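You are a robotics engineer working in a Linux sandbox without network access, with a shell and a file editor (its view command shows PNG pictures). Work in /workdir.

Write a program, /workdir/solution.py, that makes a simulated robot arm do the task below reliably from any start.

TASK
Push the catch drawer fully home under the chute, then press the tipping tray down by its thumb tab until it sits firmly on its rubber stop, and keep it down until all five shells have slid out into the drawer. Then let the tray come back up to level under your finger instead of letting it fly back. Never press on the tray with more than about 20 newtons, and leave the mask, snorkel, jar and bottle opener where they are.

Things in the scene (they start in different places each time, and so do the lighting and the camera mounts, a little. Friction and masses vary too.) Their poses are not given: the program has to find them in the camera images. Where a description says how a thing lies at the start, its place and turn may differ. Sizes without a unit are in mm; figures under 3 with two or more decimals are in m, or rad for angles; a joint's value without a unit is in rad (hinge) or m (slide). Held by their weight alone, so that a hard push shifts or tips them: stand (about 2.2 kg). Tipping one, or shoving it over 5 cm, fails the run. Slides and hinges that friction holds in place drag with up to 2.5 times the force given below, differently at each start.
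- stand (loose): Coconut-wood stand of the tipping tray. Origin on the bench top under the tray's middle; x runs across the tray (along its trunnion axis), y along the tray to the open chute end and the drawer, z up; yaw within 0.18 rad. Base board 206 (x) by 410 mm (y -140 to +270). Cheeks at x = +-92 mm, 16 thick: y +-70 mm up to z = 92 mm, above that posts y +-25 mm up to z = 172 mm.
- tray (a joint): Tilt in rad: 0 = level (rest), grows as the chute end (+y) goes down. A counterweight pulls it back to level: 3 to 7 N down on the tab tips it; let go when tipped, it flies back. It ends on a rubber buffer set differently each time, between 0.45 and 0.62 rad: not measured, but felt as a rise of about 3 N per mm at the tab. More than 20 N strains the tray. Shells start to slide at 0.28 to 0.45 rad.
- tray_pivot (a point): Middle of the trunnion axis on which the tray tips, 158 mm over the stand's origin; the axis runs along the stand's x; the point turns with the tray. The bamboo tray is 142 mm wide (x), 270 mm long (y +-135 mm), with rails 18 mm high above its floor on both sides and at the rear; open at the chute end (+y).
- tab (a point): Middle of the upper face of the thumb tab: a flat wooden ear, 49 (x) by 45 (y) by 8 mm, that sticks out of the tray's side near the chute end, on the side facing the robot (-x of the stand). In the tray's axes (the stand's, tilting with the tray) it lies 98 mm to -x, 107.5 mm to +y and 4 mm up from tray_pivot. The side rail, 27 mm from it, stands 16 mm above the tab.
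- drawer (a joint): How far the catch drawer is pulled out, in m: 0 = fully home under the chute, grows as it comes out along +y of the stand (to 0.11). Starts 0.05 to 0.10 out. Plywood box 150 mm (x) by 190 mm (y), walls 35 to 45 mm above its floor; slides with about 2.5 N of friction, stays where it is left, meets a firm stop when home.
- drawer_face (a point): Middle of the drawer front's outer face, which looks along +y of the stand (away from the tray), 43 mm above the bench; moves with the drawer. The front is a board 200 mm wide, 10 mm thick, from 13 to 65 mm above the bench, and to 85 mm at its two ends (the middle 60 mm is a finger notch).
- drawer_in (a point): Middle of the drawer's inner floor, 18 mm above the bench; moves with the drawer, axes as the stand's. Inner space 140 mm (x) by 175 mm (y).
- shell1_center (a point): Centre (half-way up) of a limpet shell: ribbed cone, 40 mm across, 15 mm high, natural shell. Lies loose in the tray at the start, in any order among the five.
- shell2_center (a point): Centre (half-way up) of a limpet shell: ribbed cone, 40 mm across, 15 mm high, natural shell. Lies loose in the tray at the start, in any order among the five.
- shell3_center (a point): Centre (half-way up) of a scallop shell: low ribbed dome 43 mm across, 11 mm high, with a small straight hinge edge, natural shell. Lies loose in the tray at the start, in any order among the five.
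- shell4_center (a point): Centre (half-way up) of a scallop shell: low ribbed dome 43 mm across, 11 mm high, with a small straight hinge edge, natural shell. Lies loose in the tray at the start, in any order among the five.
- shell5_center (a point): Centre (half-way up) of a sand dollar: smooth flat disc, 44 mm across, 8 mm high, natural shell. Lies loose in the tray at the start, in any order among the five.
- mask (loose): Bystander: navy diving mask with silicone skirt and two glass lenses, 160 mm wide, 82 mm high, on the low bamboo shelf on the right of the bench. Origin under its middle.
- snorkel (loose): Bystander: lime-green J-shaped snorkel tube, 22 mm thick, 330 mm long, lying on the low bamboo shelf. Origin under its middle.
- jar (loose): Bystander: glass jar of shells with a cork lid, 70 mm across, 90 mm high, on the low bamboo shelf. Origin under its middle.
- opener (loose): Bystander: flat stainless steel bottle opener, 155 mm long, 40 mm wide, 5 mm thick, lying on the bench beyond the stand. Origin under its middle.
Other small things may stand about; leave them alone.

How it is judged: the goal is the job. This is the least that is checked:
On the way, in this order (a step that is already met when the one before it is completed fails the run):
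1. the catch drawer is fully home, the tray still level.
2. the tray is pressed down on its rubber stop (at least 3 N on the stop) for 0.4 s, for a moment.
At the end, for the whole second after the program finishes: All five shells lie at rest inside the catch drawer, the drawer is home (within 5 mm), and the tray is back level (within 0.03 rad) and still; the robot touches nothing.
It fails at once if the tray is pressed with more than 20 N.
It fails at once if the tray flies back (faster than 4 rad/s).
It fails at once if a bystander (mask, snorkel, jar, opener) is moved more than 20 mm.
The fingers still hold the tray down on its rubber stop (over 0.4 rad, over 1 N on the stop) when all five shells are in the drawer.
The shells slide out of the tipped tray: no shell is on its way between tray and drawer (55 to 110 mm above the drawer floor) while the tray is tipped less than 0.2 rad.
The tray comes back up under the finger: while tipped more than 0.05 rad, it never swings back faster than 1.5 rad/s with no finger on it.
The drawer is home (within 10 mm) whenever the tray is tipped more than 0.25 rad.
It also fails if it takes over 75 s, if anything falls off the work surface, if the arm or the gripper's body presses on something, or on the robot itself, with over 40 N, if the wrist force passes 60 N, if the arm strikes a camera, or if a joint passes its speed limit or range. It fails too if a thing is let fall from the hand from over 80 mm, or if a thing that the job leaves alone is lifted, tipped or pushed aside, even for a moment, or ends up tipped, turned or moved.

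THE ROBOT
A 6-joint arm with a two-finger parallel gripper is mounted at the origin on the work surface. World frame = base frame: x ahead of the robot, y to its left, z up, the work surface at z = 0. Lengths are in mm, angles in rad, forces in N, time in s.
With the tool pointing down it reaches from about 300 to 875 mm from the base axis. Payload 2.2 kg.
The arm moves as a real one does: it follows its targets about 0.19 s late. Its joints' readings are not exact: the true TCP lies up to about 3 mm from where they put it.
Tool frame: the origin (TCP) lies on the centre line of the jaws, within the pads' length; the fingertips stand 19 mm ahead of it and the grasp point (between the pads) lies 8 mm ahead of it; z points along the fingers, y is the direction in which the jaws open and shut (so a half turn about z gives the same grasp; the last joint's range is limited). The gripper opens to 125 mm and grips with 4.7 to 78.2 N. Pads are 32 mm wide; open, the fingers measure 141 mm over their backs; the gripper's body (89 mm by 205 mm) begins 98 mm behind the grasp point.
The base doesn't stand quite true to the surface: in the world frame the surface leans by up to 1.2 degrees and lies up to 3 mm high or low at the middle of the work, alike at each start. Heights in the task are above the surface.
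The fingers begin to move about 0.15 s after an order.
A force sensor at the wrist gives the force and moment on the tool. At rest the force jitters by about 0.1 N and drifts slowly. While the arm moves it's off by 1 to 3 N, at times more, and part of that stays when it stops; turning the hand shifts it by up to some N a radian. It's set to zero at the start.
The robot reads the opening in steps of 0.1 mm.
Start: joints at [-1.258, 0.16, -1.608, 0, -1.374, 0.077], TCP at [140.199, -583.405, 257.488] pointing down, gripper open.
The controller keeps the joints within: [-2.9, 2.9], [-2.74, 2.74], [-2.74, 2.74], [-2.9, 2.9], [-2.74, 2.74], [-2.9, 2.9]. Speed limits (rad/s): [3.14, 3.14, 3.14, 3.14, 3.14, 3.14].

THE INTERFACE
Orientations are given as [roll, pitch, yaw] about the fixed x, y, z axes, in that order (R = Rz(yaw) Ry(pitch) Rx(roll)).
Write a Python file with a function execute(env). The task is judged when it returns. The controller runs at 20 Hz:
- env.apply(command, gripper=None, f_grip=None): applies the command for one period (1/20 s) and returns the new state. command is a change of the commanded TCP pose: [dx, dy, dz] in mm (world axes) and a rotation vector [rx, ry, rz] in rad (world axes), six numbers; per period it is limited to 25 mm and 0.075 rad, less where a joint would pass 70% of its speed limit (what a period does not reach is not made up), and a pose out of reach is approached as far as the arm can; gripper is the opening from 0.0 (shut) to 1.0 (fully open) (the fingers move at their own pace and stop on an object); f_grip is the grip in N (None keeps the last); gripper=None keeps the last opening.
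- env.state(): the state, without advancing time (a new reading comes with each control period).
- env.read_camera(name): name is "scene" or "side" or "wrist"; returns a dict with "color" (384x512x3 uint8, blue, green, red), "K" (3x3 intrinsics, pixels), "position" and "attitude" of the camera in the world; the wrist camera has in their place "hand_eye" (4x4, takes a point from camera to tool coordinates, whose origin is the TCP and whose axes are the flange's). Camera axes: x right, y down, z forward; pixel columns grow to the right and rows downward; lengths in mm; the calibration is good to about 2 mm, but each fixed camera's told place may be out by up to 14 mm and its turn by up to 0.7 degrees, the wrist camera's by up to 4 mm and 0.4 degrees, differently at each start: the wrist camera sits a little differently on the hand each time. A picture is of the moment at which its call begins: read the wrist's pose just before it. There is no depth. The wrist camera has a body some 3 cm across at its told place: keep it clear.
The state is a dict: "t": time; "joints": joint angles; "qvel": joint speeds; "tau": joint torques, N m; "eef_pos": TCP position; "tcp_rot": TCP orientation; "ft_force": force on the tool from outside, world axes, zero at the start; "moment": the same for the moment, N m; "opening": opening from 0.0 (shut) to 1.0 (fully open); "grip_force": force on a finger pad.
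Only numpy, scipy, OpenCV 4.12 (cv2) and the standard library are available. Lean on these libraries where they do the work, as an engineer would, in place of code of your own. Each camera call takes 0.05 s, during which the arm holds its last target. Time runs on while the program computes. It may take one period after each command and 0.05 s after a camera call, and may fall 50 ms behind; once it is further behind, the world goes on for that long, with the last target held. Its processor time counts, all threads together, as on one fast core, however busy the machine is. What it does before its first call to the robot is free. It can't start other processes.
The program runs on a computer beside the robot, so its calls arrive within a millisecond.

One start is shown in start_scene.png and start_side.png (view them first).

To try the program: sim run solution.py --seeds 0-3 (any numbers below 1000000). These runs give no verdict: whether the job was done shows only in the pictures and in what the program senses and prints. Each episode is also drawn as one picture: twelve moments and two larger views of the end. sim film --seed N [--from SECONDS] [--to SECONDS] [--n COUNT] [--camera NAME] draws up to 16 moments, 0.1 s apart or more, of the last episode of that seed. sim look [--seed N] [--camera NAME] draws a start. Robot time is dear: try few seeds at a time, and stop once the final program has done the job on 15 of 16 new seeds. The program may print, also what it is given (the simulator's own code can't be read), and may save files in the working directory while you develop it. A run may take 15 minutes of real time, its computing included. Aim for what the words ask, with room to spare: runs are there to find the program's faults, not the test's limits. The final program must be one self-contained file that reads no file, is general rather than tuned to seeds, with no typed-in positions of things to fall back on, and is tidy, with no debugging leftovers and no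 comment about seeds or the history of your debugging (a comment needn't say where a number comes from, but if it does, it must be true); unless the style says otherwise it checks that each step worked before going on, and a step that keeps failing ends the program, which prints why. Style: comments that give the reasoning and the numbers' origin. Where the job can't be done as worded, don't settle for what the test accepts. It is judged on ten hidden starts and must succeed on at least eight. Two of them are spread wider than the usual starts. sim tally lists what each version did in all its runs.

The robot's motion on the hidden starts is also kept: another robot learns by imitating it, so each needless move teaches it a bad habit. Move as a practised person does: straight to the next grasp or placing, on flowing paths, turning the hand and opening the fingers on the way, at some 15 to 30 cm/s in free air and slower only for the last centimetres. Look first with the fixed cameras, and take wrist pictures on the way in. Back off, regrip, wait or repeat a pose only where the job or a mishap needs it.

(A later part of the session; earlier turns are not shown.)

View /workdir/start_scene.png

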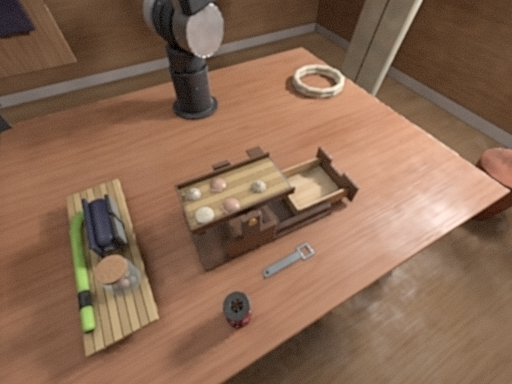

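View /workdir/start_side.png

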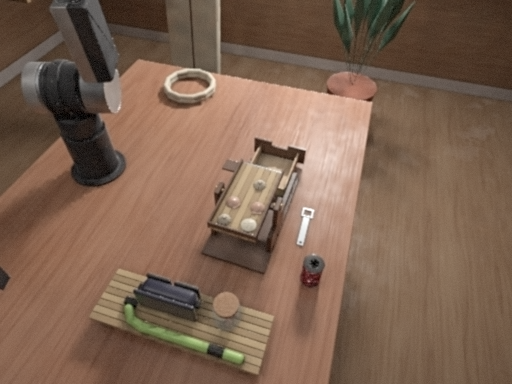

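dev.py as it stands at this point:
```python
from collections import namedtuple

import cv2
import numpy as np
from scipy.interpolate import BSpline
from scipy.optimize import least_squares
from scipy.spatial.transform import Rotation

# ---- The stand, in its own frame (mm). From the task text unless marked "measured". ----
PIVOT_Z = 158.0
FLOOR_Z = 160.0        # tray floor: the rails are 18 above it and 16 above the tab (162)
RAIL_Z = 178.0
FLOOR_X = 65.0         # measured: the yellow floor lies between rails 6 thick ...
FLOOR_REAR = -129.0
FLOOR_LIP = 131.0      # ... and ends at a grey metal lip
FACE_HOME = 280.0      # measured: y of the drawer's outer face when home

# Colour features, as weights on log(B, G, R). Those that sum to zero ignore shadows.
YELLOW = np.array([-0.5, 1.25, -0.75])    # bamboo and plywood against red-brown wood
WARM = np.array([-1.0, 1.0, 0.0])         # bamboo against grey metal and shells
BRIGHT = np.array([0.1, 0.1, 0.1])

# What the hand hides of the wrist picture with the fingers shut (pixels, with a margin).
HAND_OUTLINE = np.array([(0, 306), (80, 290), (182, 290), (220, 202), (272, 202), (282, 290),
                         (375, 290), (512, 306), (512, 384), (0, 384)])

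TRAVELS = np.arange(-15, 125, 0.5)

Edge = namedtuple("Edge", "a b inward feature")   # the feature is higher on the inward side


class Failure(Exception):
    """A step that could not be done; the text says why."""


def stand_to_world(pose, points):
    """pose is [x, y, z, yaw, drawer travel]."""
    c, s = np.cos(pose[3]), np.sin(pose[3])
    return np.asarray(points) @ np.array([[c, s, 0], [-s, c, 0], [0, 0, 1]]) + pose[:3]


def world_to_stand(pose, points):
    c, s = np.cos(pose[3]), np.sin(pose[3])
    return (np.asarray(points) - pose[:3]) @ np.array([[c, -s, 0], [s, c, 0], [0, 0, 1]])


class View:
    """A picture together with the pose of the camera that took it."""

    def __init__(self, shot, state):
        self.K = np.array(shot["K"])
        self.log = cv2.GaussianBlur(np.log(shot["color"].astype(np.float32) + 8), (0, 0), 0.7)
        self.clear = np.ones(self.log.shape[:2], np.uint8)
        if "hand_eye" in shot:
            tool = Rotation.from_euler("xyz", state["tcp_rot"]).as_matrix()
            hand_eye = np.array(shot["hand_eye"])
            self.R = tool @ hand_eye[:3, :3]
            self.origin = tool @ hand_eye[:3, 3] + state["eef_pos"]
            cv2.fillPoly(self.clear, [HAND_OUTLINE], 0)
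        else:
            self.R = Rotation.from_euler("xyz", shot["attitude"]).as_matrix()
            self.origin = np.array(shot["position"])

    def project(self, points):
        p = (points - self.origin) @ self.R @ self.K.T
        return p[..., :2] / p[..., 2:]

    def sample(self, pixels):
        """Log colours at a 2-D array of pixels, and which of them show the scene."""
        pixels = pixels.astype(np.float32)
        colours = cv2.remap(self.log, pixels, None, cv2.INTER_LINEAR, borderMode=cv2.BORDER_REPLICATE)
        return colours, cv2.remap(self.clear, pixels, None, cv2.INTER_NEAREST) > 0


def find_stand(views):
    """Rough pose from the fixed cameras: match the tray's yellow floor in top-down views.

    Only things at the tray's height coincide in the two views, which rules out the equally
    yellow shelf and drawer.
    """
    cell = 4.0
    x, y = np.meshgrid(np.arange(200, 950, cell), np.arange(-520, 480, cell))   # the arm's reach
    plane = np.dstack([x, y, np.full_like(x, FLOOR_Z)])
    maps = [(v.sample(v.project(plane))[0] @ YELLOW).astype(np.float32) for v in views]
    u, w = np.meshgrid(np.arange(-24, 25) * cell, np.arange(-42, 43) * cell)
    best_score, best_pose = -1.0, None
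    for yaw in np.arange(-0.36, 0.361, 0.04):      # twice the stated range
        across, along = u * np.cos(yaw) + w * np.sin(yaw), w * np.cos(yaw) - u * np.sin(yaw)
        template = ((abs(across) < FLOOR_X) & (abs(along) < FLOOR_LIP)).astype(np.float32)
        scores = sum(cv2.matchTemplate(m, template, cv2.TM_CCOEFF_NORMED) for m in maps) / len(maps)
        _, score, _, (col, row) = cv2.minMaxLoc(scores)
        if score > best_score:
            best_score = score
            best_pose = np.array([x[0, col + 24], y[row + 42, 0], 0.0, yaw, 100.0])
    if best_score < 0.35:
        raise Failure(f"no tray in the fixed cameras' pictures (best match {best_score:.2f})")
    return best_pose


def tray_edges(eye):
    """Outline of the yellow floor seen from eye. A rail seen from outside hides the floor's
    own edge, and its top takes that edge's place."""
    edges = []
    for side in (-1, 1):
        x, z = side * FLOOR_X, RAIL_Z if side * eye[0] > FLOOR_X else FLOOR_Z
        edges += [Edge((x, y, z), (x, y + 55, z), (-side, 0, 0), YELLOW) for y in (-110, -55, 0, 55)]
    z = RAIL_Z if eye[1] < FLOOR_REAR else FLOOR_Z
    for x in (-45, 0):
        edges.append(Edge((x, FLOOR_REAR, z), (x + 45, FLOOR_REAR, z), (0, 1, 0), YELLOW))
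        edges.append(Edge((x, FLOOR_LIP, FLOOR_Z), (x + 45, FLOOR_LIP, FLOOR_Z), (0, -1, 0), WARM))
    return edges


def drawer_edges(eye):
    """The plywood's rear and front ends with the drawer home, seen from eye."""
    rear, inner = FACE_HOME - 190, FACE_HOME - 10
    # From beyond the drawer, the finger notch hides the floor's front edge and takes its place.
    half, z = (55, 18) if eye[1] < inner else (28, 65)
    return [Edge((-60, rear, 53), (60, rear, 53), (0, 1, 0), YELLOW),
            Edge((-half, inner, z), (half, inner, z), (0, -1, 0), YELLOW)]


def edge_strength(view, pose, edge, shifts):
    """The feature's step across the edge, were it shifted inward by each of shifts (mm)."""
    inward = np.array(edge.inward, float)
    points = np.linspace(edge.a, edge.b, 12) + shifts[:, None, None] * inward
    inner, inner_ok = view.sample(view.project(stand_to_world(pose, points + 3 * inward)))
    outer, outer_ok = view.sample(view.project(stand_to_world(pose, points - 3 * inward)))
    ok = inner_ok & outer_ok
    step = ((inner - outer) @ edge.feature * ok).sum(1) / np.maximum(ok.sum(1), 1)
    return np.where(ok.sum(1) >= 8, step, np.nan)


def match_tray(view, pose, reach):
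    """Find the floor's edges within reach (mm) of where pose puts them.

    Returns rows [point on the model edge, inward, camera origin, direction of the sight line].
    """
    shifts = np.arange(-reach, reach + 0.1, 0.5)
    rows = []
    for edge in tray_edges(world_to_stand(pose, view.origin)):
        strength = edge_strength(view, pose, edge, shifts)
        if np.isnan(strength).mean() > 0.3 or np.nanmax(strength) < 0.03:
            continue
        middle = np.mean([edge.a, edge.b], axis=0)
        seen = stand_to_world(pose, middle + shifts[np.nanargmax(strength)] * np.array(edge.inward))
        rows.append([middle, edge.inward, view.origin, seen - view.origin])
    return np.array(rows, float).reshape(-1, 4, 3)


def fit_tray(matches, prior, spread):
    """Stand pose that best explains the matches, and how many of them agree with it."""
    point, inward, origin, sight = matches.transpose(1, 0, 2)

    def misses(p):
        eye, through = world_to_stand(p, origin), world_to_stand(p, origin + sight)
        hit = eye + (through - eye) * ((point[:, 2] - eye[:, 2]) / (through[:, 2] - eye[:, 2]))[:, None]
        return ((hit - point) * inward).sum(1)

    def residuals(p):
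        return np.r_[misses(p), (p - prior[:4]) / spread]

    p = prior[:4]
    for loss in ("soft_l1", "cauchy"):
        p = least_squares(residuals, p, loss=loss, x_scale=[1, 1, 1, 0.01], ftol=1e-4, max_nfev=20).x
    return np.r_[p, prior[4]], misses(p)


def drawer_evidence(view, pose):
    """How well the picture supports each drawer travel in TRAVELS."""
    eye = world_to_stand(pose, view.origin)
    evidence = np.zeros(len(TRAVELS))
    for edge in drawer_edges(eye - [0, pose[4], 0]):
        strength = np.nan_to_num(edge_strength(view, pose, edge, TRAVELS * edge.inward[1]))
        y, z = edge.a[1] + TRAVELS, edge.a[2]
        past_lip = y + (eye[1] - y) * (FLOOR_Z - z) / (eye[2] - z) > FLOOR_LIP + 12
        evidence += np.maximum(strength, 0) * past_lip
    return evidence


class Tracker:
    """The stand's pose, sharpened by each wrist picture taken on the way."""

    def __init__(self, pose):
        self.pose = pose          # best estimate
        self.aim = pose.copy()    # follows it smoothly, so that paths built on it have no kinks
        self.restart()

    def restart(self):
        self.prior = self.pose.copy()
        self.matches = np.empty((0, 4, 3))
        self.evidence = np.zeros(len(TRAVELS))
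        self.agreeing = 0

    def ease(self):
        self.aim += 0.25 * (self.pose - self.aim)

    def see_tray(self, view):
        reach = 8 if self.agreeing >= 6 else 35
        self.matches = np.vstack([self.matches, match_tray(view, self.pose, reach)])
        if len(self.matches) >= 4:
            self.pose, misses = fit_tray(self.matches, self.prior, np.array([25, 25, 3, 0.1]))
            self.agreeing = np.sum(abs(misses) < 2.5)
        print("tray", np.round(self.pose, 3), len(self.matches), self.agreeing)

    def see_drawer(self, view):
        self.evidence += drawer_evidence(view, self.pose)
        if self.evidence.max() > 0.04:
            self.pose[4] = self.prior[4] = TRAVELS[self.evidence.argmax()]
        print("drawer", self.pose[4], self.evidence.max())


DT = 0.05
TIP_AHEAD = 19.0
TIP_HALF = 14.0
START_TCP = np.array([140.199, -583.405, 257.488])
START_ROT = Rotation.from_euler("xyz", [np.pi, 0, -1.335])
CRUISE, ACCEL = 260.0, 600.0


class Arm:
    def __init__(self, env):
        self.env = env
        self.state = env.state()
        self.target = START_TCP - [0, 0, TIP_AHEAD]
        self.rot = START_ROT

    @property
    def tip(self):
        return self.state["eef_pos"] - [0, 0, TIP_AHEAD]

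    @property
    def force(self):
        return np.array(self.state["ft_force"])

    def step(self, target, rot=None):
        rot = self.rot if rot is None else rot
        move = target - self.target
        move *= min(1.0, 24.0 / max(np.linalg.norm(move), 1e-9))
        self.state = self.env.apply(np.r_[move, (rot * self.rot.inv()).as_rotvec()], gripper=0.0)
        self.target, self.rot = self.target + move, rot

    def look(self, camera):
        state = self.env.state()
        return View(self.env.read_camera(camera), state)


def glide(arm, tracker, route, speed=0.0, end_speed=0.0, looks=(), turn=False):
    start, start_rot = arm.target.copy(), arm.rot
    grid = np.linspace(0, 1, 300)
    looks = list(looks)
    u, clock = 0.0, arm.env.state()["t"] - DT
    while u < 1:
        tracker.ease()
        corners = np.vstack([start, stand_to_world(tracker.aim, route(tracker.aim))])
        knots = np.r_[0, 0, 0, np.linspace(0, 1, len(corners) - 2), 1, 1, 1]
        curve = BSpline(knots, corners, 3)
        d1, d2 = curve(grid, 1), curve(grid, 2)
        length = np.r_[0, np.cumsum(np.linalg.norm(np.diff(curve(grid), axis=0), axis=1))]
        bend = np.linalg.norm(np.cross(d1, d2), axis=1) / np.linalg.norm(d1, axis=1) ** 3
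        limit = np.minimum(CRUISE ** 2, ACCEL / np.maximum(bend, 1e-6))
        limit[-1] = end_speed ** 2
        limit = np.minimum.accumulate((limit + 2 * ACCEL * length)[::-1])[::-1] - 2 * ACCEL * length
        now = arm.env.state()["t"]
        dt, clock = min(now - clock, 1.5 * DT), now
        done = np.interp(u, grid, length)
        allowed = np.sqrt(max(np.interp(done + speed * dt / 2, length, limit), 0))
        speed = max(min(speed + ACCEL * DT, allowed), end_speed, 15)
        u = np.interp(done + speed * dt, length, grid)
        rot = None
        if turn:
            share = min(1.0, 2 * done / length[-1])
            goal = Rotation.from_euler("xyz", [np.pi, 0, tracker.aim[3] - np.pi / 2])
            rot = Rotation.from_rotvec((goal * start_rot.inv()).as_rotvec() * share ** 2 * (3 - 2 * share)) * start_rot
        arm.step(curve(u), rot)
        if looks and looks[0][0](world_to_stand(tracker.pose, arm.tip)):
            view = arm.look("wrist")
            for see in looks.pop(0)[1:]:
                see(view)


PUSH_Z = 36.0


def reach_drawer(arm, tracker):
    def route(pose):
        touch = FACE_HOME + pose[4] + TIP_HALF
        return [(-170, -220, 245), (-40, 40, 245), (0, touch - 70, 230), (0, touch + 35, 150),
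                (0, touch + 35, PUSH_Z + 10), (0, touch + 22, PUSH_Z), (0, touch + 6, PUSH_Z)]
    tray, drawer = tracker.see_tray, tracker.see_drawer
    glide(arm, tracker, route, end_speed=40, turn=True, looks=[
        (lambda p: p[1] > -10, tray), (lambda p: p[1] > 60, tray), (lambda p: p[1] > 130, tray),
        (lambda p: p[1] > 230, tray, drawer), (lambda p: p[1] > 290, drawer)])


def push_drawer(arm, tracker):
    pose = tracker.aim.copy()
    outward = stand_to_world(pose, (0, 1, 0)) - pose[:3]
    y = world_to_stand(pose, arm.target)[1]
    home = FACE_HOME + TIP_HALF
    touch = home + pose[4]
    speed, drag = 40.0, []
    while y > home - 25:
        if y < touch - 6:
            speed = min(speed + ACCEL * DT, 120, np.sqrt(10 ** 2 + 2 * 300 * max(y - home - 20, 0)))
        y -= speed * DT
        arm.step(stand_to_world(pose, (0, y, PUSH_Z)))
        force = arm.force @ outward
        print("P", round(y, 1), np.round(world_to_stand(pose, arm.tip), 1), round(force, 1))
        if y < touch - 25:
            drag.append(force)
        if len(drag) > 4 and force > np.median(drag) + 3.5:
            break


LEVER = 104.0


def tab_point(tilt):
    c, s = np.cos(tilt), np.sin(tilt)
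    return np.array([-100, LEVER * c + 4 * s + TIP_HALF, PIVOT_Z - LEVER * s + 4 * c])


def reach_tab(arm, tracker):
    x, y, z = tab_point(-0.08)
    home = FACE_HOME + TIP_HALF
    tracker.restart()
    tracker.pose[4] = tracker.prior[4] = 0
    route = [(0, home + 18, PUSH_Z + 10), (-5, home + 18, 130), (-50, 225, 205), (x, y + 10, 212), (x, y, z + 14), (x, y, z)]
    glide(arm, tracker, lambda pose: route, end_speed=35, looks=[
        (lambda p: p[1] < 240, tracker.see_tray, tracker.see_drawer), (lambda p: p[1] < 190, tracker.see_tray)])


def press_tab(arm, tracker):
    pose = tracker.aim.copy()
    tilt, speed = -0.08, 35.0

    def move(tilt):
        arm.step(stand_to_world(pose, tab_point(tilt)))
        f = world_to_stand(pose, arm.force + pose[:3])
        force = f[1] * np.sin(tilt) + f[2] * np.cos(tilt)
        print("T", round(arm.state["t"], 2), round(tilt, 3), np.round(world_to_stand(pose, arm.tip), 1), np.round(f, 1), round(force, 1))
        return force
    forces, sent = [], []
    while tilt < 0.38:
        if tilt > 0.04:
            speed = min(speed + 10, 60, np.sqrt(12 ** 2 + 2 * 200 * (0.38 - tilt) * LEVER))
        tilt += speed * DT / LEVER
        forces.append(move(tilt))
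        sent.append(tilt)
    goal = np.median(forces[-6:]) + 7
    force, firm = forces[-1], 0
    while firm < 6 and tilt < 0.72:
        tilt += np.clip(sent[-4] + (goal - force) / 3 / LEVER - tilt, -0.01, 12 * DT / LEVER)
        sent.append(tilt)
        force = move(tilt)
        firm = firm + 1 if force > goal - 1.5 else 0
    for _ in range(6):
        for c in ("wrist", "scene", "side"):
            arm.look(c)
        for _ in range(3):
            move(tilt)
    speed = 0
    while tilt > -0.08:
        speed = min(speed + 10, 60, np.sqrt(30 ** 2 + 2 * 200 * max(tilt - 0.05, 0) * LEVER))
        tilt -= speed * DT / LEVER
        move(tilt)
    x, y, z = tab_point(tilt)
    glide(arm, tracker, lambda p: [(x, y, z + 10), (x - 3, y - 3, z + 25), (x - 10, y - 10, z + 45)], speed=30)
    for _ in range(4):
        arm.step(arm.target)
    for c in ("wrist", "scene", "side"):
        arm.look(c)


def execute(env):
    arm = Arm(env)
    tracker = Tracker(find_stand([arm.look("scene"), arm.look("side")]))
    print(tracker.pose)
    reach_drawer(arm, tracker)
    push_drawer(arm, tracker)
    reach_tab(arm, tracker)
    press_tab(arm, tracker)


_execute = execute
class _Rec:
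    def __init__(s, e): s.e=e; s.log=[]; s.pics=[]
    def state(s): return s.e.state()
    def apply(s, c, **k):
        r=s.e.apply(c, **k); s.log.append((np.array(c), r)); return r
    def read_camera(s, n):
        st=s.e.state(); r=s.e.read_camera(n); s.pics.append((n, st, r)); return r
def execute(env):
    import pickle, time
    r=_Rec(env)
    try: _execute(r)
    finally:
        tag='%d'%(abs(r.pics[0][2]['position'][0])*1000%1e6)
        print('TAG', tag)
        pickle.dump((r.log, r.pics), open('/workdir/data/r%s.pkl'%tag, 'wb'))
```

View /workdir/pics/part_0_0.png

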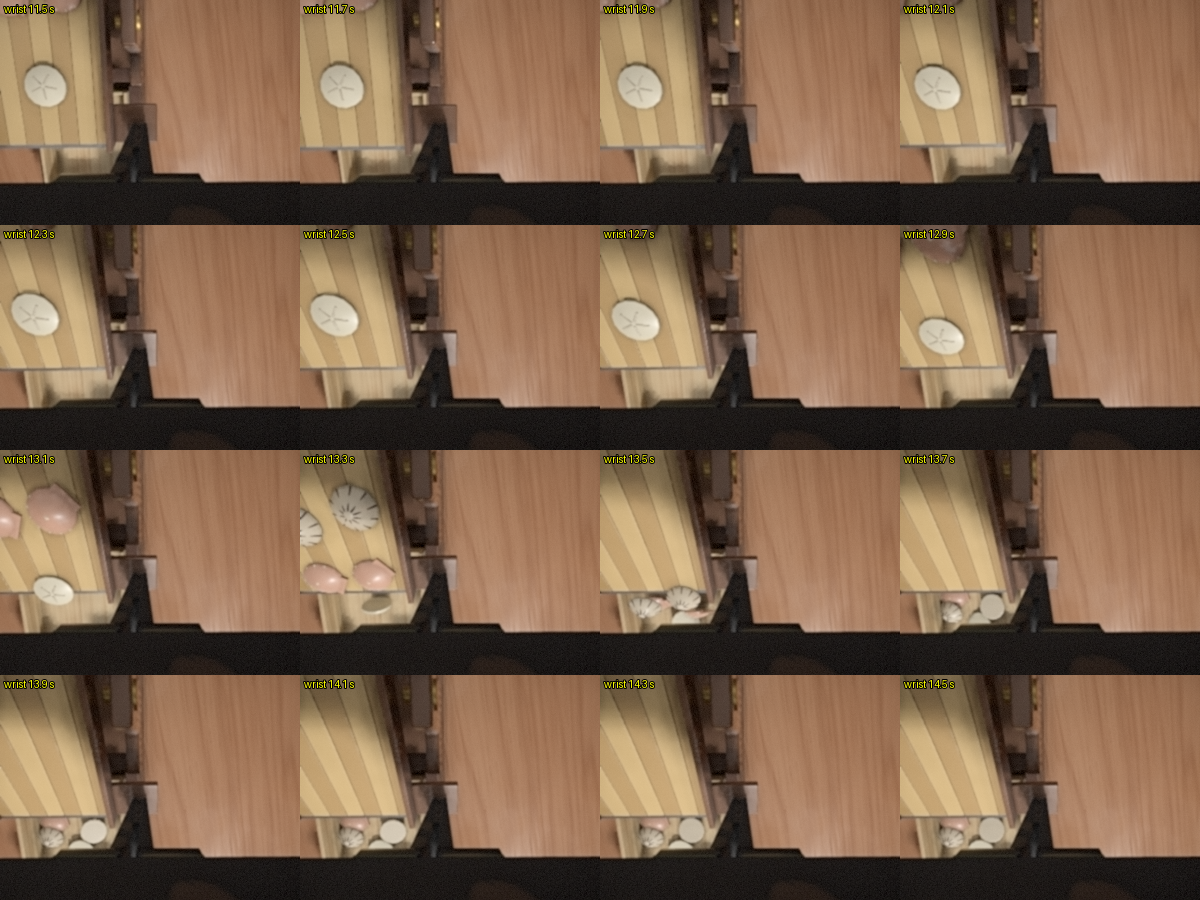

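```bash
cd /workdir; cat > solution.py <<'E'
"""Push the catch drawer home, tip the shells into it and ease the tray back to level.

The fixed cameras give the stand's place roughly; wrist pictures taken while flying over the
tray sharpen it. The shut fingers then do both jobs with one hand orientation, and both end
stops are found by feel. Units: mm, rad, N, s.
"""
from collections import namedtuple

import cv2
import numpy as np
from scipy.interpolate import BSpline
from scipy.optimize import least_squares
from scipy.spatial.transform import Rotation

# ---- The stand, in its own frame. From the task text unless marked "measured". ----
PIVOT_Z = 158.0
FLOOR_Z = 160.0         # tray floor: the rails stand 18 above it and 16 above the tab (162)
RAIL_Z = 178.0
FLOOR_X = 65.0          # measured in wrist pictures: the yellow floor lies between rails
FLOOR_REAR = -129.0     # 6 thick and ends at a grey metal lip
FLOOR_LIP = 131.0
FACE_HOME = 272.0       # y of the drawer's outer face when home, measured by pushing it there
FULL_TRAVEL = 110.0
TRAVELS = np.arange(-15, FULL_TRAVEL + 15, 0.5)    # drawer positions tried against the pictures

# ---- The robot. ----
DT = 0.05
LAG_STEPS = 4           # it follows its targets 0.19 s late
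TIP_AHEAD = 19.0        # fingertips below the TCP
TIP_HALF = 15.0         # half the fingertips' width (the pads are 32 wide)
# Commands add to the commanded pose, which at the start is the task's stated one; the measured
# pose sags some 10 mm from it until the arm moves, so it is no use as the starting value.
START_TCP = np.array([140.199, -583.405, 257.488])
START_YAW = -1.335
CRUISE = 260.0          # mm/s in free air
ACCEL = 600.0           # mm/s^2
CREEP = 12.0            # mm/s towards a stop: the lag then adds only about 2 mm of overshoot

# ---- The two contacts. ----
PUSH_Z = 36.0           # fingertips near the middle of the drawer front (13 to 65 high)
TAB_X = -100.0          # the tab's middle, 2 mm further from the rail
LEVER = 104.0           # pivot to the fingertips' rear edge, which bears on the tipped tab
HOVER = -0.08           # as a tilt: 8 mm over the level tab, twice the pose's expected error
SLOW_TILT = 0.38        # the stop can come from 0.45 on; 0.07 rad covers 7 mm of error
STOP_RATE = 3.0         # N/mm of the rubber stop
STOP_FORCE = 7.0        # well over 3 N; with at most 7 N to tip the tray, well under 20 N

# ---- Pictures. Colour features are weights on log(B, G, R); summing to 0, they ignore shadows. ----
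YELLOW = np.array([-0.5, 1.25, -0.75])    # bamboo and plywood against red-brown wood
WARM = np.array([-1.0, 1.0, 0.0])         # bamboo against grey metal and shells
# What the shut hand hides of the wrist picture (pixels, with a margin).
HAND_OUTLINE = np.array([(0, 306), (80, 290), (182, 290), (220, 202), (272, 202), (282, 290),
                         (375, 290), (512, 306), (512, 384), (0, 384)])

TRIES = 3

Edge = namedtuple("Edge", "a b inward feature")    # the feature is higher on the inward side


class Failure(Exception):
    """A step that could not be done; the text says why."""


# ======================================== Geometry ========================================
# A pose is [x, y, z, yaw] of the stand, followed by the drawer's travel.

def stand_axes(pose):
    """Rows: the stand's x, y and z axes in the world."""
    c, s = np.cos(pose[3]), np.sin(pose[3])
    return np.array([[c, s, 0], [-s, c, 0], [0, 0, 1]])


def stand_to_world(pose, points):
    return np.asarray(points) @ stand_axes(pose) + pose[:3]


def world_to_stand(pose, points):
    return (np.asarray(points) - pose[:3]) @ stand_axes(pose).T


def tipped(points, tilt):
    """Where points of the level tray go, in the stand's frame, when it is tipped."""
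    c, s = np.cos(tilt), np.sin(tilt)
    pivot = np.array([0, 0, PIVOT_Z])
    return (np.asarray(points) - pivot) @ np.array([[1, 0, 0], [0, c, -s], [0, s, c]]) + pivot


def tab_point(tilt):
    """Fingertip position that holds the tray at tilt. It follows the tab's arc, so nothing rubs."""
    return tipped((TAB_X, LEVER, PIVOT_Z + 4), tilt) + [0, TIP_HALF, 0]


# ========================================= Vision =========================================

class View:
    """A picture together with the pose of the camera that took it."""

    def __init__(self, shot, state):
        self.K = np.array(shot["K"])
        self.log = cv2.GaussianBlur(np.log(shot["color"].astype(np.float32) + 8), (0, 0), 0.7)
        self.clear = np.ones(self.log.shape[:2], np.uint8)
        if "hand_eye" in shot:
            tool = Rotation.from_euler("xyz", state["tcp_rot"]).as_matrix()
            hand_eye = np.array(shot["hand_eye"])
            self.R = tool @ hand_eye[:3, :3]
            self.origin = tool @ hand_eye[:3, 3] + state["eef_pos"]
            cv2.fillPoly(self.clear, [HAND_OUTLINE], 0)
        else:
            self.R = Rotation.from_euler("xyz", shot["attitude"]).as_matrix()
            self.origin = np.array(shot["position"])

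    def sample(self, points):
        """Log colours at a 2-D array of world points, and which of them are in sight."""
        rays = (points - self.origin) @ self.R @ self.K.T
        pixels = (rays[..., :2] / np.maximum(rays[..., 2:], 1.0)).astype(np.float32)
        colours = cv2.remap(self.log, pixels, None, cv2.INTER_LINEAR, borderMode=cv2.BORDER_REPLICATE)
        return colours, cv2.remap(self.clear, pixels, None, cv2.INTER_NEAREST) > 0


def find_stand(views):
    """Rough pose from the fixed cameras: match the tray's yellow floor in top-down views.

    Only things at the tray's height coincide in the two views, which helps to rule out the
    equally yellow shelf and drawer. The drawer is taken as fully out until it has been seen.
    """
    cell, half_cols, half_rows = 4.0, 24, 42      # the template: the floor and a 30 mm border
    x, y = np.meshgrid(np.arange(200, 950, cell), np.arange(-520, 480, cell))    # ahead of the arm
    plane = np.dstack([x, y, np.full_like(x, FLOOR_Z)])
    maps = [(view.sample(plane)[0] @ YELLOW).astype(np.float32) for view in views]
    v, u = np.mgrid[-half_rows:half_rows + 1, -half_cols:half_cols + 1] * cell
    best_score, best_pose = -1.0, None
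    for yaw in np.arange(-0.36, 0.361, 0.04):     # twice the stated range
        across, along = u * np.cos(yaw) + v * np.sin(yaw), v * np.cos(yaw) - u * np.sin(yaw)
        template = ((abs(across) < FLOOR_X) & (abs(along) < FLOOR_LIP)).astype(np.float32)
        scores = np.mean([cv2.matchTemplate(m, template, cv2.TM_CCOEFF_NORMED) for m in maps], axis=0)
        _, score, _, (col, row) = cv2.minMaxLoc(scores)
        if score > best_score:
            best_score = score
            best_pose = np.array([x[0, col + half_cols], y[row + half_rows, 0], 0, yaw, FULL_TRAVEL])
    if best_score < 0.35:
        raise Failure(f"no tray in the fixed cameras' pictures (best match {best_score:.2f})")
    return best_pose


def tray_edges(eye):
    """Outline of the yellow floor seen from eye, in short pieces.

    A rail seen from outside hides the floor's own edge, and the rail's top takes its place.
    """
    edges = []
    for side in (-1, 1):
        x, z = side * FLOOR_X, RAIL_Z if side * eye[0] > FLOOR_X else FLOOR_Z
        edges += [Edge((x, y, z), (x, y + 55, z), (-side, 0, 0), YELLOW) for y in (-110, -55, 0, 55)]
    z = RAIL_Z if eye[1] < FLOOR_REAR else FLOOR_Z
    for x in (-45, 0):
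        edges.append(Edge((x, FLOOR_REAR, z), (x + 45, FLOOR_REAR, z), (0, 1, 0), YELLOW))
        edges.append(Edge((x, FLOOR_LIP, FLOOR_Z), (x + 45, FLOOR_LIP, FLOOR_Z), (0, -1, 0), WARM))
    return edges


def drawer_edges(eye):
    """The plywood's rear and front ends with the drawer home, seen from eye."""
    rear, front = FACE_HOME - 190, FACE_HOME - 10
    # From beyond the drawer, the finger notch hides the floor's front edge and takes its place.
    half, z = (60, 18) if eye[1] < front else (28, 65)
    edges = []
    for side in (-1, 1):
        edges.append(Edge((0, rear, 53), (side * 60, rear, 53), (0, 1, 0), YELLOW))
        edges.append(Edge((0, front, z), (side * half, front, z), (0, -1, 0), YELLOW))
    return edges


def edge_strength(view, pose, edge, shifts):
    """The feature's step across the edge, were it shifted inward by each of shifts; NaN if hidden.

    The step is taken over +-3 mm because the cameras blur colour over several pixels.
    """
    inward = np.array(edge.inward, float)
    points = np.linspace(edge.a, edge.b, 12) + shifts[:, None, None] * inward
    inner, inner_ok = view.sample(stand_to_world(pose, points + 3 * inward))
    outer, outer_ok = view.sample(stand_to_world(pose, points - 3 * inward))
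    ok = inner_ok & outer_ok
    step = ((inner - outer) @ edge.feature * ok).sum(1) / np.maximum(ok.sum(1), 1)
    return np.where(ok.sum(1) >= 8, step, np.nan)


def match_tray(view, pose, reach):
    """Find the floor's edges within reach of where pose puts them.

    Each row: point on the model's edge, inward, camera origin, world point where it was seen.
    """
    shifts = np.arange(-reach, reach + 0.1, 0.5)
    rows = []
    for edge in tray_edges(world_to_stand(pose, view.origin)):
        strength = edge_strength(view, pose, edge, shifts)
        if np.isnan(strength).mean() > 0.3 or np.nanmax(strength) < 0.025:    # true edges: about 0.08
            continue
        middle = np.mean([edge.a, edge.b], axis=0)
        seen = middle + shifts[np.nanargmax(strength)] * np.array(edge.inward)
        rows.append([middle, edge.inward, view.origin, stand_to_world(pose, seen)])
    return np.array(rows, float).reshape(-1, 4, 3)


def edge_misses(matches, pose):
    """By how much each matched sight line misses its edge of a stand at pose."""
    point, inward, origin, seen = matches.transpose(1, 0, 2)
    eye = world_to_stand(pose, origin)
    sight = world_to_stand(pose, seen) - eye
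    hit = eye + sight * ((point[:, 2] - eye[:, 2]) / sight[:, 2])[:, None]
    return ((hit - point) * inward).sum(1)


def fit_tray(matches, prior, spread):
    """The pose near prior (good to spread) that best explains the matches, stray ones aside."""
    def residuals(p):
        return np.r_[edge_misses(matches, p), (p - prior[:4]) / spread]

    p = prior[:4]
    for loss in ("soft_l1", "cauchy"):    # the convex loss first, to start the sharper one right
        p = least_squares(residuals, p, loss=loss, x_scale=[1, 1, 1, 0.01], ftol=1e-4, max_nfev=20).x
    return np.r_[p, prior[4]]


def drawer_evidence(view, pose):
    """How well the picture supports each drawer position in TRAVELS."""
    eye = world_to_stand(pose, view.origin)
    evidence = np.zeros(len(TRAVELS))
    for edge in drawer_edges(eye - [0, pose[4], 0]):
        strength = np.nan_to_num(edge_strength(view, pose, edge, TRAVELS * edge.inward[1]))
        y, z = edge.a[1] + TRAVELS, edge.a[2]
        clear_of_tray = y + (eye[1] - y) * (FLOOR_Z - z) / (eye[2] - z) > FLOOR_LIP + 12
        evidence += np.maximum(strength, 0) * clear_of_tray
    return evidence


def pose_seen_by(view, pose):
    """The pose as a fixed camera sees it, that is with the camera's own error folded in."""
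    seen = pose
    for reach in (30, 8):
        seen = fit_tray(match_tray(view, seen, reach), pose, np.array([25, 25, 0.1, 0.005]))
    return seen


def shell_area(view, pose, tilt):
    """Area in mm^2 of the largest shell-like patch on what the view shows of the tray's floor.

    The bamboo's stripes run along the tray, so each is its own background. A shell is both
    less yellow and brighter in blue than that; shadows, rails and fingers are only darker.
    """
    cell = 2.0
    y, x = np.mgrid[FLOOR_REAR + 5:FLOOR_LIP - 10:cell, 5 - FLOOR_X:FLOOR_X - 4:cell]
    floor = np.dstack([x, y, np.full_like(x, FLOOR_Z)])
    colours, visible = view.sample(stand_to_world(pose, tipped(floor, tilt)))
    eye = tipped(world_to_stand(pose, view.origin), -tilt)
    over_rail = floor + (eye - floor) * (RAIL_Z - FLOOR_Z) / (eye[2] - FLOOR_Z)
    visible &= (abs(over_rail[..., 0]) < FLOOR_X - 3) & (over_rail[..., 1] > FLOOR_REAR + 3)
    hidden = np.repeat(~visible[..., None], 3, axis=2)
    background = np.ma.median(np.ma.array(colours, mask=hidden), axis=0).filled(0)
    change = colours - background
    shell = visible & (change @ WARM < -0.07) & (change[..., 0] > 0.07)
    shell = cv2.morphologyEx(shell.astype(np.uint8), cv2.MORPH_OPEN, np.ones((5, 5), np.uint8))
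    areas = cv2.connectedComponentsWithStats(shell)[2][1:, cv2.CC_STAT_AREA]
    return areas.max(initial=0) * cell ** 2


class Tracker:
    """What is known of the stand, sharpened by each wrist picture taken on the way."""

    def __init__(self, fixed_views):
        self.fixed_views = fixed_views
        self.pose = find_stand(fixed_views.values())
        self.aim = self.pose.copy()    # trails the pose, so that paths built on it have no kinks
        # Fixed cameras: 14 mm and 0.7 degrees. The bench's height is known to about 3 mm.
        self.restart(spread=(25, 25, 3, 0.1), travel=FULL_TRAVEL)

    def restart(self, spread, travel):
        """Forget the pictures so far and keep only the pose, taken as good to spread."""
        self.pose[4] = travel
        self.prior, self.spread = self.pose.copy(), np.array(spread)
        self.matches = np.empty((0, 4, 3))
        self.evidence = np.zeros(len(TRAVELS))

    def ease(self):
        self.aim += 0.25 * (self.pose - self.aim)

    def tray_found(self):
        """Enough edges, some along and some across the tray, agree with the pose."""
        inward = self.matches[abs(edge_misses(self.matches, self.pose)) < 2.5, 1]
        along, across = abs(inward[:, :2]).sum(0)
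        return along >= 4 and across >= 2

    def see_tray(self, view):
        reach = 8 if self.tray_found() else min(35, 3 * self.spread[0])
        self.matches = np.vstack([self.matches, match_tray(view, self.pose, reach)])
        self.pose = fit_tray(self.matches, self.prior, self.spread)

    def see_drawer(self, view):
        self.evidence += drawer_evidence(view, self.pose)
        if self.evidence.max() > 0.04:
            self.pose[4] = self.prior[4] = TRAVELS[self.evidence.argmax()]


# ========================================= Motion =========================================

class Arm:
    """Position control of the shut fingertips, with the hand pointing down."""

    def __init__(self, env):
        self.env = env
        self.state = env.state()
        self.target = START_TCP - [0, 0, TIP_AHEAD]
        self.yaw = START_YAW

    @property
    def tip(self):
        return np.array(self.state["eef_pos"]) - [0, 0, TIP_AHEAD]

    @property
    def force(self):
        return np.array(self.state["ft_force"])

    @property
    def time(self):
        return self.env.state()["t"]

    def step(self, target, turn=0.0):
        move = target - self.target
        move *= 24.0 / max(np.linalg.norm(move), 24.0)    # the controller drops what is over 25 mm
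        self.state = self.env.apply(np.r_[move, 0, 0, turn], gripper=0.0)
        self.target = self.target + move
        self.yaw += turn

    def hold(self, seconds):
        for _ in range(round(seconds / DT)):
            self.step(self.target)

    def look(self, camera):
        state = self.env.state()
        return View(self.env.read_camera(camera), state)


def speed_limits(curve, grid, end_speed):
    """Arc length along the curve, and the squared speed from which every bend and the end
    can still be met within ACCEL."""
    length = np.r_[0, np.cumsum(np.linalg.norm(np.diff(curve(grid), axis=0), axis=1))]
    d1, d2 = curve(grid, 1), curve(grid, 2)
    bend = np.linalg.norm(np.cross(d1, d2), axis=1) / np.linalg.norm(d1, axis=1) ** 3
    limit = np.minimum(CRUISE ** 2, ACCEL / np.maximum(bend, 1e-6))
    limit[-1] = end_speed ** 2
    braking = 2 * ACCEL * length
    return length, np.minimum.accumulate((limit + braking)[::-1])[::-1] - braking


def glide(arm, tracker, route, speed=0.0, end_speed=0.0, looks=()):
    """Flow through free air along a spline, turning the jaws' axis onto the stand's x.

    route(pose) gives the spline's corners in the stand's frame; it is asked again every period,
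    so the path follows what the pictures reveal. looks lists (condition on the fingertips'
    place in the stand's frame, use of the wrist picture taken once it holds).
    """
    start, looks = arm.target.copy(), list(looks)
    grid = np.linspace(0, 1, 300)
    u, clock = 0.0, arm.time - DT
    while u < 1:
        tracker.ease()
        corners = np.vstack([start, stand_to_world(tracker.aim, route(tracker.aim))])
        curve = BSpline(np.r_[0, 0, 0, np.linspace(0, 1, len(corners) - 2), 1, 1, 1], corners, 3)
        length, limit = speed_limits(curve, grid, end_speed)
        dt, clock = min(arm.time - clock, 1.5 * DT), arm.time    # partly make up for a picture
        done = np.interp(u, grid, length)
        allowed = np.sqrt(max(np.interp(done + speed * dt / 2, length, limit), 0))
        speed = max(min(speed + ACCEL * DT, allowed), CREEP)
        u = np.interp(done + speed * dt, length, grid)
        turn = 0.15 * (tracker.aim[3] - np.pi / 2 - arm.yaw)
        arm.step(curve(u), np.clip(turn, -speed * DT / 700, speed * DT / 700))
        if np.linalg.norm(arm.force) > 25:    # far above the sensor's error and the drawer's push
            raise Failure("the hand met something on a path that should be free")
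        if looks and looks[0][0](world_to_stand(tracker.pose, arm.tip)):
            looks.pop(0)[1](arm.look("wrist"))


def braking_speed(distance, end_speed):
    """Speed from which gentle braking comes down to end_speed within distance."""
    return np.sqrt(end_speed ** 2 + ACCEL * max(distance, 0))


# ======================================== The job =========================================

def reach_drawer(arm, tracker, lead_in):
    """Fly along the tray, some 65 mm over its rails, and swing down in front of the drawer."""
    def route(pose):
        touch = FACE_HOME + pose[4] + TIP_HALF
        return lead_in + [(0, touch - 70, 230), (0, touch + 35, 150), (0, touch + 35, PUSH_Z + 10),
                          (0, touch + 22, PUSH_Z), (0, touch + 6, PUSH_Z)]

    def last_tray_look(view):
        tracker.see_tray(view)
        if not tracker.tray_found():
            raise Failure("the wrist camera did not find the tray where the fixed cameras put it")
        tracker.see_drawer(view)

    # The camera trails the fingertips by 70 mm: it sees the tray's rear, then its lip, then the
    # drawer's rear wall as that comes out from under the tray.
    looks = [(lambda p: p[1] > 0, tracker.see_tray), (lambda p: p[1] > 110, tracker.see_tray),
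             (lambda p: p[1] > 200, last_tray_look), (lambda p: p[1] > 270, tracker.see_drawer)]
    glide(arm, tracker, route, end_speed=40, looks=looks)


def push_drawer(arm, tracker):
    """Push the drawer in until its stop is felt, creeping over the last millimetres."""
    pose = tracker.aim.copy()
    outward = stand_axes(pose)[1]
    home = FACE_HOME + TIP_HALF
    touch = home + pose[4]
    # Over a long push the drawer's drag gets measured and a small rise marks the stop. After a
    # short one the rise must also exceed the worst drag, 2.5 x 2.5 N.
    rise = 2.5 if pose[4] > 35 else 9.0
    y, speed = world_to_stand(pose, arm.target)[1], 40.0
    drags, places = [arm.force @ outward], []
    while y > home - 12:
        cruise = 130 if y < touch - 6 else 40    # meet the face gently
        speed = min(speed + ACCEL * DT, cruise, braking_speed(y - speed * DT - home - 6, CREEP))
        y -= speed * DT
        arm.step(stand_to_world(pose, (0, y, PUSH_Z)))
        force = arm.force @ outward
        places.append(world_to_stand(pose, arm.tip)[1])
        if force > 20:
            return    # jammed: the camera check that follows decides what to do
        if places[-1] > home + 40:
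            continue
        excess = force - np.median(drags)
        stalled = len(places) > 2 and places[-3] - places[-1] < CREEP * DT
        if places[-1] < home + 10 and (excess > 2 * rise or (excess > rise and stalled)):
            return
        drags.append(force)


def reach_tab(arm, tracker):
    """Arc up from the drawer to just over the tab, looking at the drawer on the way."""
    # The push may have nudged the stand by a few millimetres. A drawer that is not made out in
    # the pictures is taken to be where the fingers left it.
    pushed_to = world_to_stand(tracker.pose, arm.tip)[1]
    tracker.restart(spread=(2, 3, 1, 0.004), travel=pushed_to - TIP_HALF - FACE_HOME)
    x, y, z = tab_point(HOVER)
    clear = pushed_to + 18
    route = [(0, clear, PUSH_Z + 10), (-5, clear, 130), (-50, 225, 205), (x, y + 10, 212),
             (x, y, z + 14), (x, y, z)]

    def see_both(view):
        tracker.see_tray(view)
        tracker.see_drawer(view)

    looks = [(lambda p: p[2] > 130, tracker.see_drawer), (lambda p: p[1] < 215, see_both)]
    glide(arm, tracker, lambda pose: route, end_speed=35, looks=looks)


def close_drawer(arm, tracker):
    """Leaves the drawer home and the fingertips coming down on the tab."""
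    lead_in = [(-170, -220, 245), (-40, 40, 245)]
    for _ in range(TRIES):
        reach_drawer(arm, tracker, lead_in)
        push_drawer(arm, tracker)
        reach_tab(arm, tracker)
        if tracker.pose[4] < 5:
            return
        lead_in = [tab_point(0) + [0, 0, 80]]
    raise Failure(f"the drawer stays {tracker.pose[4]:.0f} mm out")


def move_tab(arm, pose, tilt):
    """Command one period along the tab's arc; returns the force felt square to the tab."""
    arm.step(stand_to_world(pose, tab_point(tilt)))
    return stand_axes(pose) @ arm.force @ [0, np.sin(tilt), np.cos(tilt)]


def press_tab(arm, pose):
    """Tip the tray until it sits firmly on its stop; returns the tilt commanded there."""
    tilts, forces, speed = [HOVER], [], 35.0
    while tilts[-1] < SLOW_TILT:
        cruise = 65 if tilts[-1] > 0.04 else 35    # land on the tab gently
        speed = min(speed + 10, cruise, braking_speed((SLOW_TILT - tilts[-1]) * LEVER - speed * DT, CREEP))
        tilts.append(tilts[-1] + speed * DT / LEVER)
        forces.append(move_tab(arm, pose, tilts[-1]))

    # The force felt now answers the command of LAG_STEPS ago. Aiming from that command, by the
    # depth of rubber still wanted, reaches the goal without overshoot; off the stop it creeps.
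    goal = np.median(forces[-8:]) + STOP_FORCE
    deadline = arm.time + 8
    while min(forces[-4:]) < goal - 1.5:
        if tilts[-1] > 0.72 or arm.time > deadline:    # the stop lies at 0.62 at most
            return None, tilts[-1]
        wanted = tilts[-LAG_STEPS] + (goal - forces[-1]) / STOP_RATE / LEVER
        back = 0.02 if forces[-1] > goal else 0.0
        tilts.append(tilts[-1] + np.clip(wanted - tilts[-1], -back, CREEP * DT / LEVER))
        forces.append(move_tab(arm, pose, tilts[-1]))
    return tilts[-1], tilts[-1]


def wait_for_shells(arm, pose, scene_pose):
    """Hold the tray down until it has been seen empty twice running, so the last shell has landed.

    The wrist camera sees the tray's lower half, the scene camera nearly all of it.
    """
    _, y, z = world_to_stand(pose, arm.tip)
    tilt = np.arctan2(4, LEVER) + np.arctan2(PIVOT_Z - z, y - TIP_HALF)
    deadline, empty = arm.time + 8, 0
    while empty < 2 and arm.time < deadline:
        arm.hold(0.3)
        left = max(shell_area(arm.look("wrist"), pose, tilt), shell_area(arm.look("scene"), scene_pose, tilt))
        empty = 0 if left > SHELL_PATCH else empty + 1


def raise_tray(arm, tracker, pose, tilt):
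    """Retrace the arc at no more than 0.6 rad/s, set the tray down softly and lift off."""
    speed = 0.0
    while tilt > HOVER:
        speed = min(speed + 10, 60, braking_speed((tilt - 0.06) * LEVER, 30))
        tilt -= speed * DT / LEVER
        move_tab(arm, pose, tilt)
    route = tab_point(tilt) + np.outer([10, 25, 40], [0, 0, 1])
    glide(arm, tracker, lambda _: route, speed=speed)
    arm.hold(LAG_STEPS * DT)


def empty_tray(arm, tracker):
    """Starts with the fingertips coming down on the tab; ends with them clear of the level tray."""
    pose, seen = tracker.aim.copy(), {}
    for attempt in range(TRIES):
        if attempt:
            route = tab_point(HOVER) + np.outer([20, 10, 0], [0, 0, 1])
            glide(arm, tracker, lambda _: route, end_speed=35)
        on_stop, tilt = press_tab(arm, pose)
        seen = seen or {name: pose_seen_by(view, pose) for name, view in tracker.fixed_views.items()}
        if on_stop:
            wait_for_shells(arm, pose, seen["scene"])
        raise_tray(arm, tracker, pose, tilt)
        # Glare can pass for a shell in one fixed camera, but not in both.
        left = min(shell_area(arm.look(name), seen[name], 0.0) for name in seen) > SHELL_PATCH
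        if on_stop and not left:
            return
    raise Failure("shells are still in the tray" if on_stop else "the tray's rubber stop was not felt")


def check_level(arm, tracker):
    """A tray left 0.03 rad down would put the edges near its lip about 2 mm out of place."""
    misses = edge_misses(match_tray(arm.look("wrist"), tracker.pose, 10), tracker.pose)
    if len(misses) < 3 or np.median(abs(misses)) > 3:
        raise Failure("the tray does not look level again")


def execute(env):
    arm = Arm(env)
    try:
        tracker = Tracker({name: arm.look(name) for name in ("scene", "side")})
        close_drawer(arm, tracker)
        empty_tray(arm, tracker)
        check_level(arm, tracker)
        print("Done: drawer home, tray emptied and level.")
    except Failure as failure:
        print(f"Stopped: {failure}.")
E
sed -i 's/^TRIES = 3/SHELL_PATCH = 250.0     # mm^2; a whole shell covers about 1300\n\nTRIES = 3/' solution.py
cat >> rec.py <<'E'
def _wrap(name, show):
    f=globals()[name]
    def g(*a, **k):
        r=f(*a, **k); show(r,*a); return r
    globals()[name]=g
np.set_printoptions(precision=3,suppress=True,linewidth=200)
_wrap('find_stand', lambda r,*a: print('coarse',r))
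_wrap('reach_drawer', lambda r,arm,t,*a: print('t=%.2f'%arm.time,'pose',t.pose,len(t.matches),(abs(edge_misses(t.matches,t.pose))<2.5).sum(),'ev %.2f'%t.evidence.max()))
_wrap('push_drawer', lambda r,arm,t: print('t=%.2f'%arm.time,'pushed tip',world_to_stand(t.aim,arm.tip).round(1),'cmd %.1f'%world_to_stand(t.aim,arm.target)[1],'F',(stand_axes(t.aim)@arm.force).round(1)))
_wrap('reach_tab', lambda r,arm,t: print('t=%.2f'%arm.time,'pose',t.pose,len(t.matches),'ev %.2f'%t.evidence.max()))
_F=[]
_wrap('move_tab', lambda r,arm,p,tilt: _F.append((world_to_stand(p,arm.tip)[2],r)))
def _p(r,arm,p):
    F=np.array(_F);_F.clear();free=np.median(F[:5,1]);i=np.argmax(F[:,1]>free+2)
    print('t=%.2f'%arm.time,'press',r,'touch z %.1f free %.1f tip %.1f last %.1f max %.1f'%(F[i-1:i+1,0].mean(),free,np.median(F[-16:-8,1]),F[-1,1],F[:,1].max()))
_wrap('press_tab',_p)
_wrap('pose_seen_by', lambda r,v,p: print(' seen off',(r-p)[:4]))
_wrap('shell_area', lambda r,v,p,t: print('area %.0f@%.2f'%(r,t),end='; '))
_wrap('wait_for_shells', lambda r,arm,p,s: print('t=%.2f'%arm.time,'F',(stand_axes(p)@arm.force).round(1)))
_wrap('match_tray', lambda r,v,p,reach: reach==10 and print('level',edge_misses(r,p).round(1)))
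E
cat solution.py rec.py > dev.py; sim run dev.py --seeds 1-4
```

```text
seed 1: ran (21.7 s)
  peaks (forces smoothed over 0.04 s; joint_speed as a share of its limit): {'wrist_N': 12.26, 'joint_speed': 0.17}
  printed:
    coarse [604.   -12.     0.     0.16 110.  ]
    t=5.50 pose [603.463 -13.687  -0.225   0.156  67.   ] 18 18 ev 0.31
    t=7.50 pushed tip [  0.8 287.8  36.2] cmd 281.4 F [ 0.3  9.3 -4. ]
    t=9.35 pose [603.676 -13.418  -0.323   0.156  12.   ] 4 ev 0.14
    t=11.65 pose [603.228 -13.417  -0.078   0.156  12.   ] 16 16 ev 0.27
    t=13.05 pushed tip [  0.  287.3  36.1] cmd 280.7 F [-1.6 10.7 -0.5]
    t=14.90 pose [603.507 -13.611  -0.172   0.156  12.5  ] 4 ev 0.14
    t=17.20 pose [603.188 -13.518   0.09    0.157  12.5  ] 16 16 ev 0.27
    t=18.55 pushed tip [  0.  287.4  36.1] cmd 281.5 F [-1.7  9.6 -0.6]
    t=20.40 pose [603.632 -13.439   0.118   0.157  12.   ] 4 ev 0.15
    Stopped: the drawer stays 12 mm out.
    TAG 985359
seed 2: ran (21.65 s)
  peaks (forces smoothed over 0.04 s; joint_speed as a share of its limit): {'wrist_N': 12.08, 'joint_speed': 0.27}
  printed:
    coarse [536.   -48.     0.    -0.16 110.  ]
    t=5.30 pose [542.748 -57.278  -2.126  -0.153  79.5  ] 19 16 ev 0.44
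    t=7.35 pushed tip [  0.2 285.4  36.2] cmd 282.4 F [ 1.3  6.1 -2. ]
    t=9.20 pose [542.03  -59.337  -2.155  -0.153  10.5  ] 4 ev 0.13
    t=11.50 pose [542.168 -58.48   -2.125  -0.153  11.5  ] 16 15 ev 0.23
    t=12.95 pushed tip [  0.1 286.5  36.2] cmd 280.1 F [-1.4  8.9 -2.7]
    t=14.80 pose [542.08  -59.179  -2.125  -0.152  12.   ] 4 ev 0.13
    t=17.10 pose [542.117 -58.521  -2.078  -0.153  12.   ] 16 15 ev 0.25
    t=18.50 pushed tip [  0.  286.5  36.2] cmd 280.7 F [-1.5  8.7 -2.5]
    t=20.35 pose [542.212 -59.246  -1.953  -0.152  12.   ] 4 ev 0.13
    Stopped: the drawer stays 12 mm out.
    TAG 967685
seed 3: ran (20.8 s)
  peaks (forces smoothed over 0.04 s; joint_speed as a share of its limit): {'wrist_N': 12.24, 'joint_speed': 0.17}
  printed:
    coarse [ 616.   -136.      0.      0.16  110.  ]
    t=5.20 pose [ 612.743 -139.614    5.591    0.121   64.   ] 19 16 ev 0.40
    t=7.15 pushed tip [  1.1 288.2  35.9] cmd 282.2 F [ 1.5  8.9 -4.9]
    t=9.00 pose [ 611.765 -140.458    5.424    0.121    8.5  ] 4 ev 0.12
    t=11.25 pose [ 611.682 -140.791    0.703    0.123    9.5  ] 16 15 ev 0.22
    t=12.35 pushed tip [  0.  289.1  36.1] cmd 283.7 F [-1.1  9.1 -0. ]
    t=14.20 pose [ 611.937 -140.759    0.609    0.123   11.   ] 4 ev 0.12
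    t=16.50 pose [ 611.64  -140.896    0.67     0.123   11.   ] 16 15 ev 0.22
    t=17.65 pushed tip [  0.  289.1  36.1] cmd 283.5 F [-1.1  9.6  0. ]
    t=19.50 pose [ 611.861 -140.634    0.573    0.123   11.5  ] 4 ev 0.12
    Stopped: the drawer stays 12 mm out.
    TAG 987467
seed 4: ran (20.55 s)
  peaks (forces smoothed over 0.04 s; joint_speed as a share of its limit): {'wrist_N': 12.66, 'joint_speed': 0.27}
  printed:
    coarse [ 500.   -148.      0.     -0.16  110.  ]
    t=4.90 pose [ 515.759 -150.886   -6.039   -0.153   79.5  ] 19 18 ev 0.29
    t=6.75 pushed tip [  0.6 289.3  36.2] cmd 284.8 F [-0.   9.6 -5.2]
    t=8.60 pose [ 516.784 -151.284   -5.873   -0.153   11.   ] 4 ev 0.12
    t=10.90 pose [ 515.497 -151.137   -5.364   -0.152   11.5  ] 16 16 ev 0.22
    t=12.10 pushed tip [  0.1 289.4  36.2] cmd 283.1 F [-2.  11.5 -1.6]
    t=13.95 pose [ 516.133 -151.481   -5.434   -0.152   11.5  ] 4 ev 0.13
    t=16.25 pose [ 515.543 -151.214   -4.972   -0.152   11.5  ] 16 16 ev 0.23
    t=17.40 pushed tip [  0.1 289.5  36.2] cmd 283.7 F [-2.  10.6 -1.1]
    t=19.25 pose [ 516.178 -151.557   -5.042   -0.152   11.   ] 4 ev 0.13
    Stopped: the drawer stays 11 mm out.
    TAG 11615
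seed 1 drawn, picture: /workdir/pics/film_16_1.png
seed 2 drawn, picture: /workdir/pics/film_16_2.png
seed 3 drawn, picture: /workdir/pics/film_16_3.png
seed 4 drawn, picture: /workdir/pics/film_16_4.png
4 run
```

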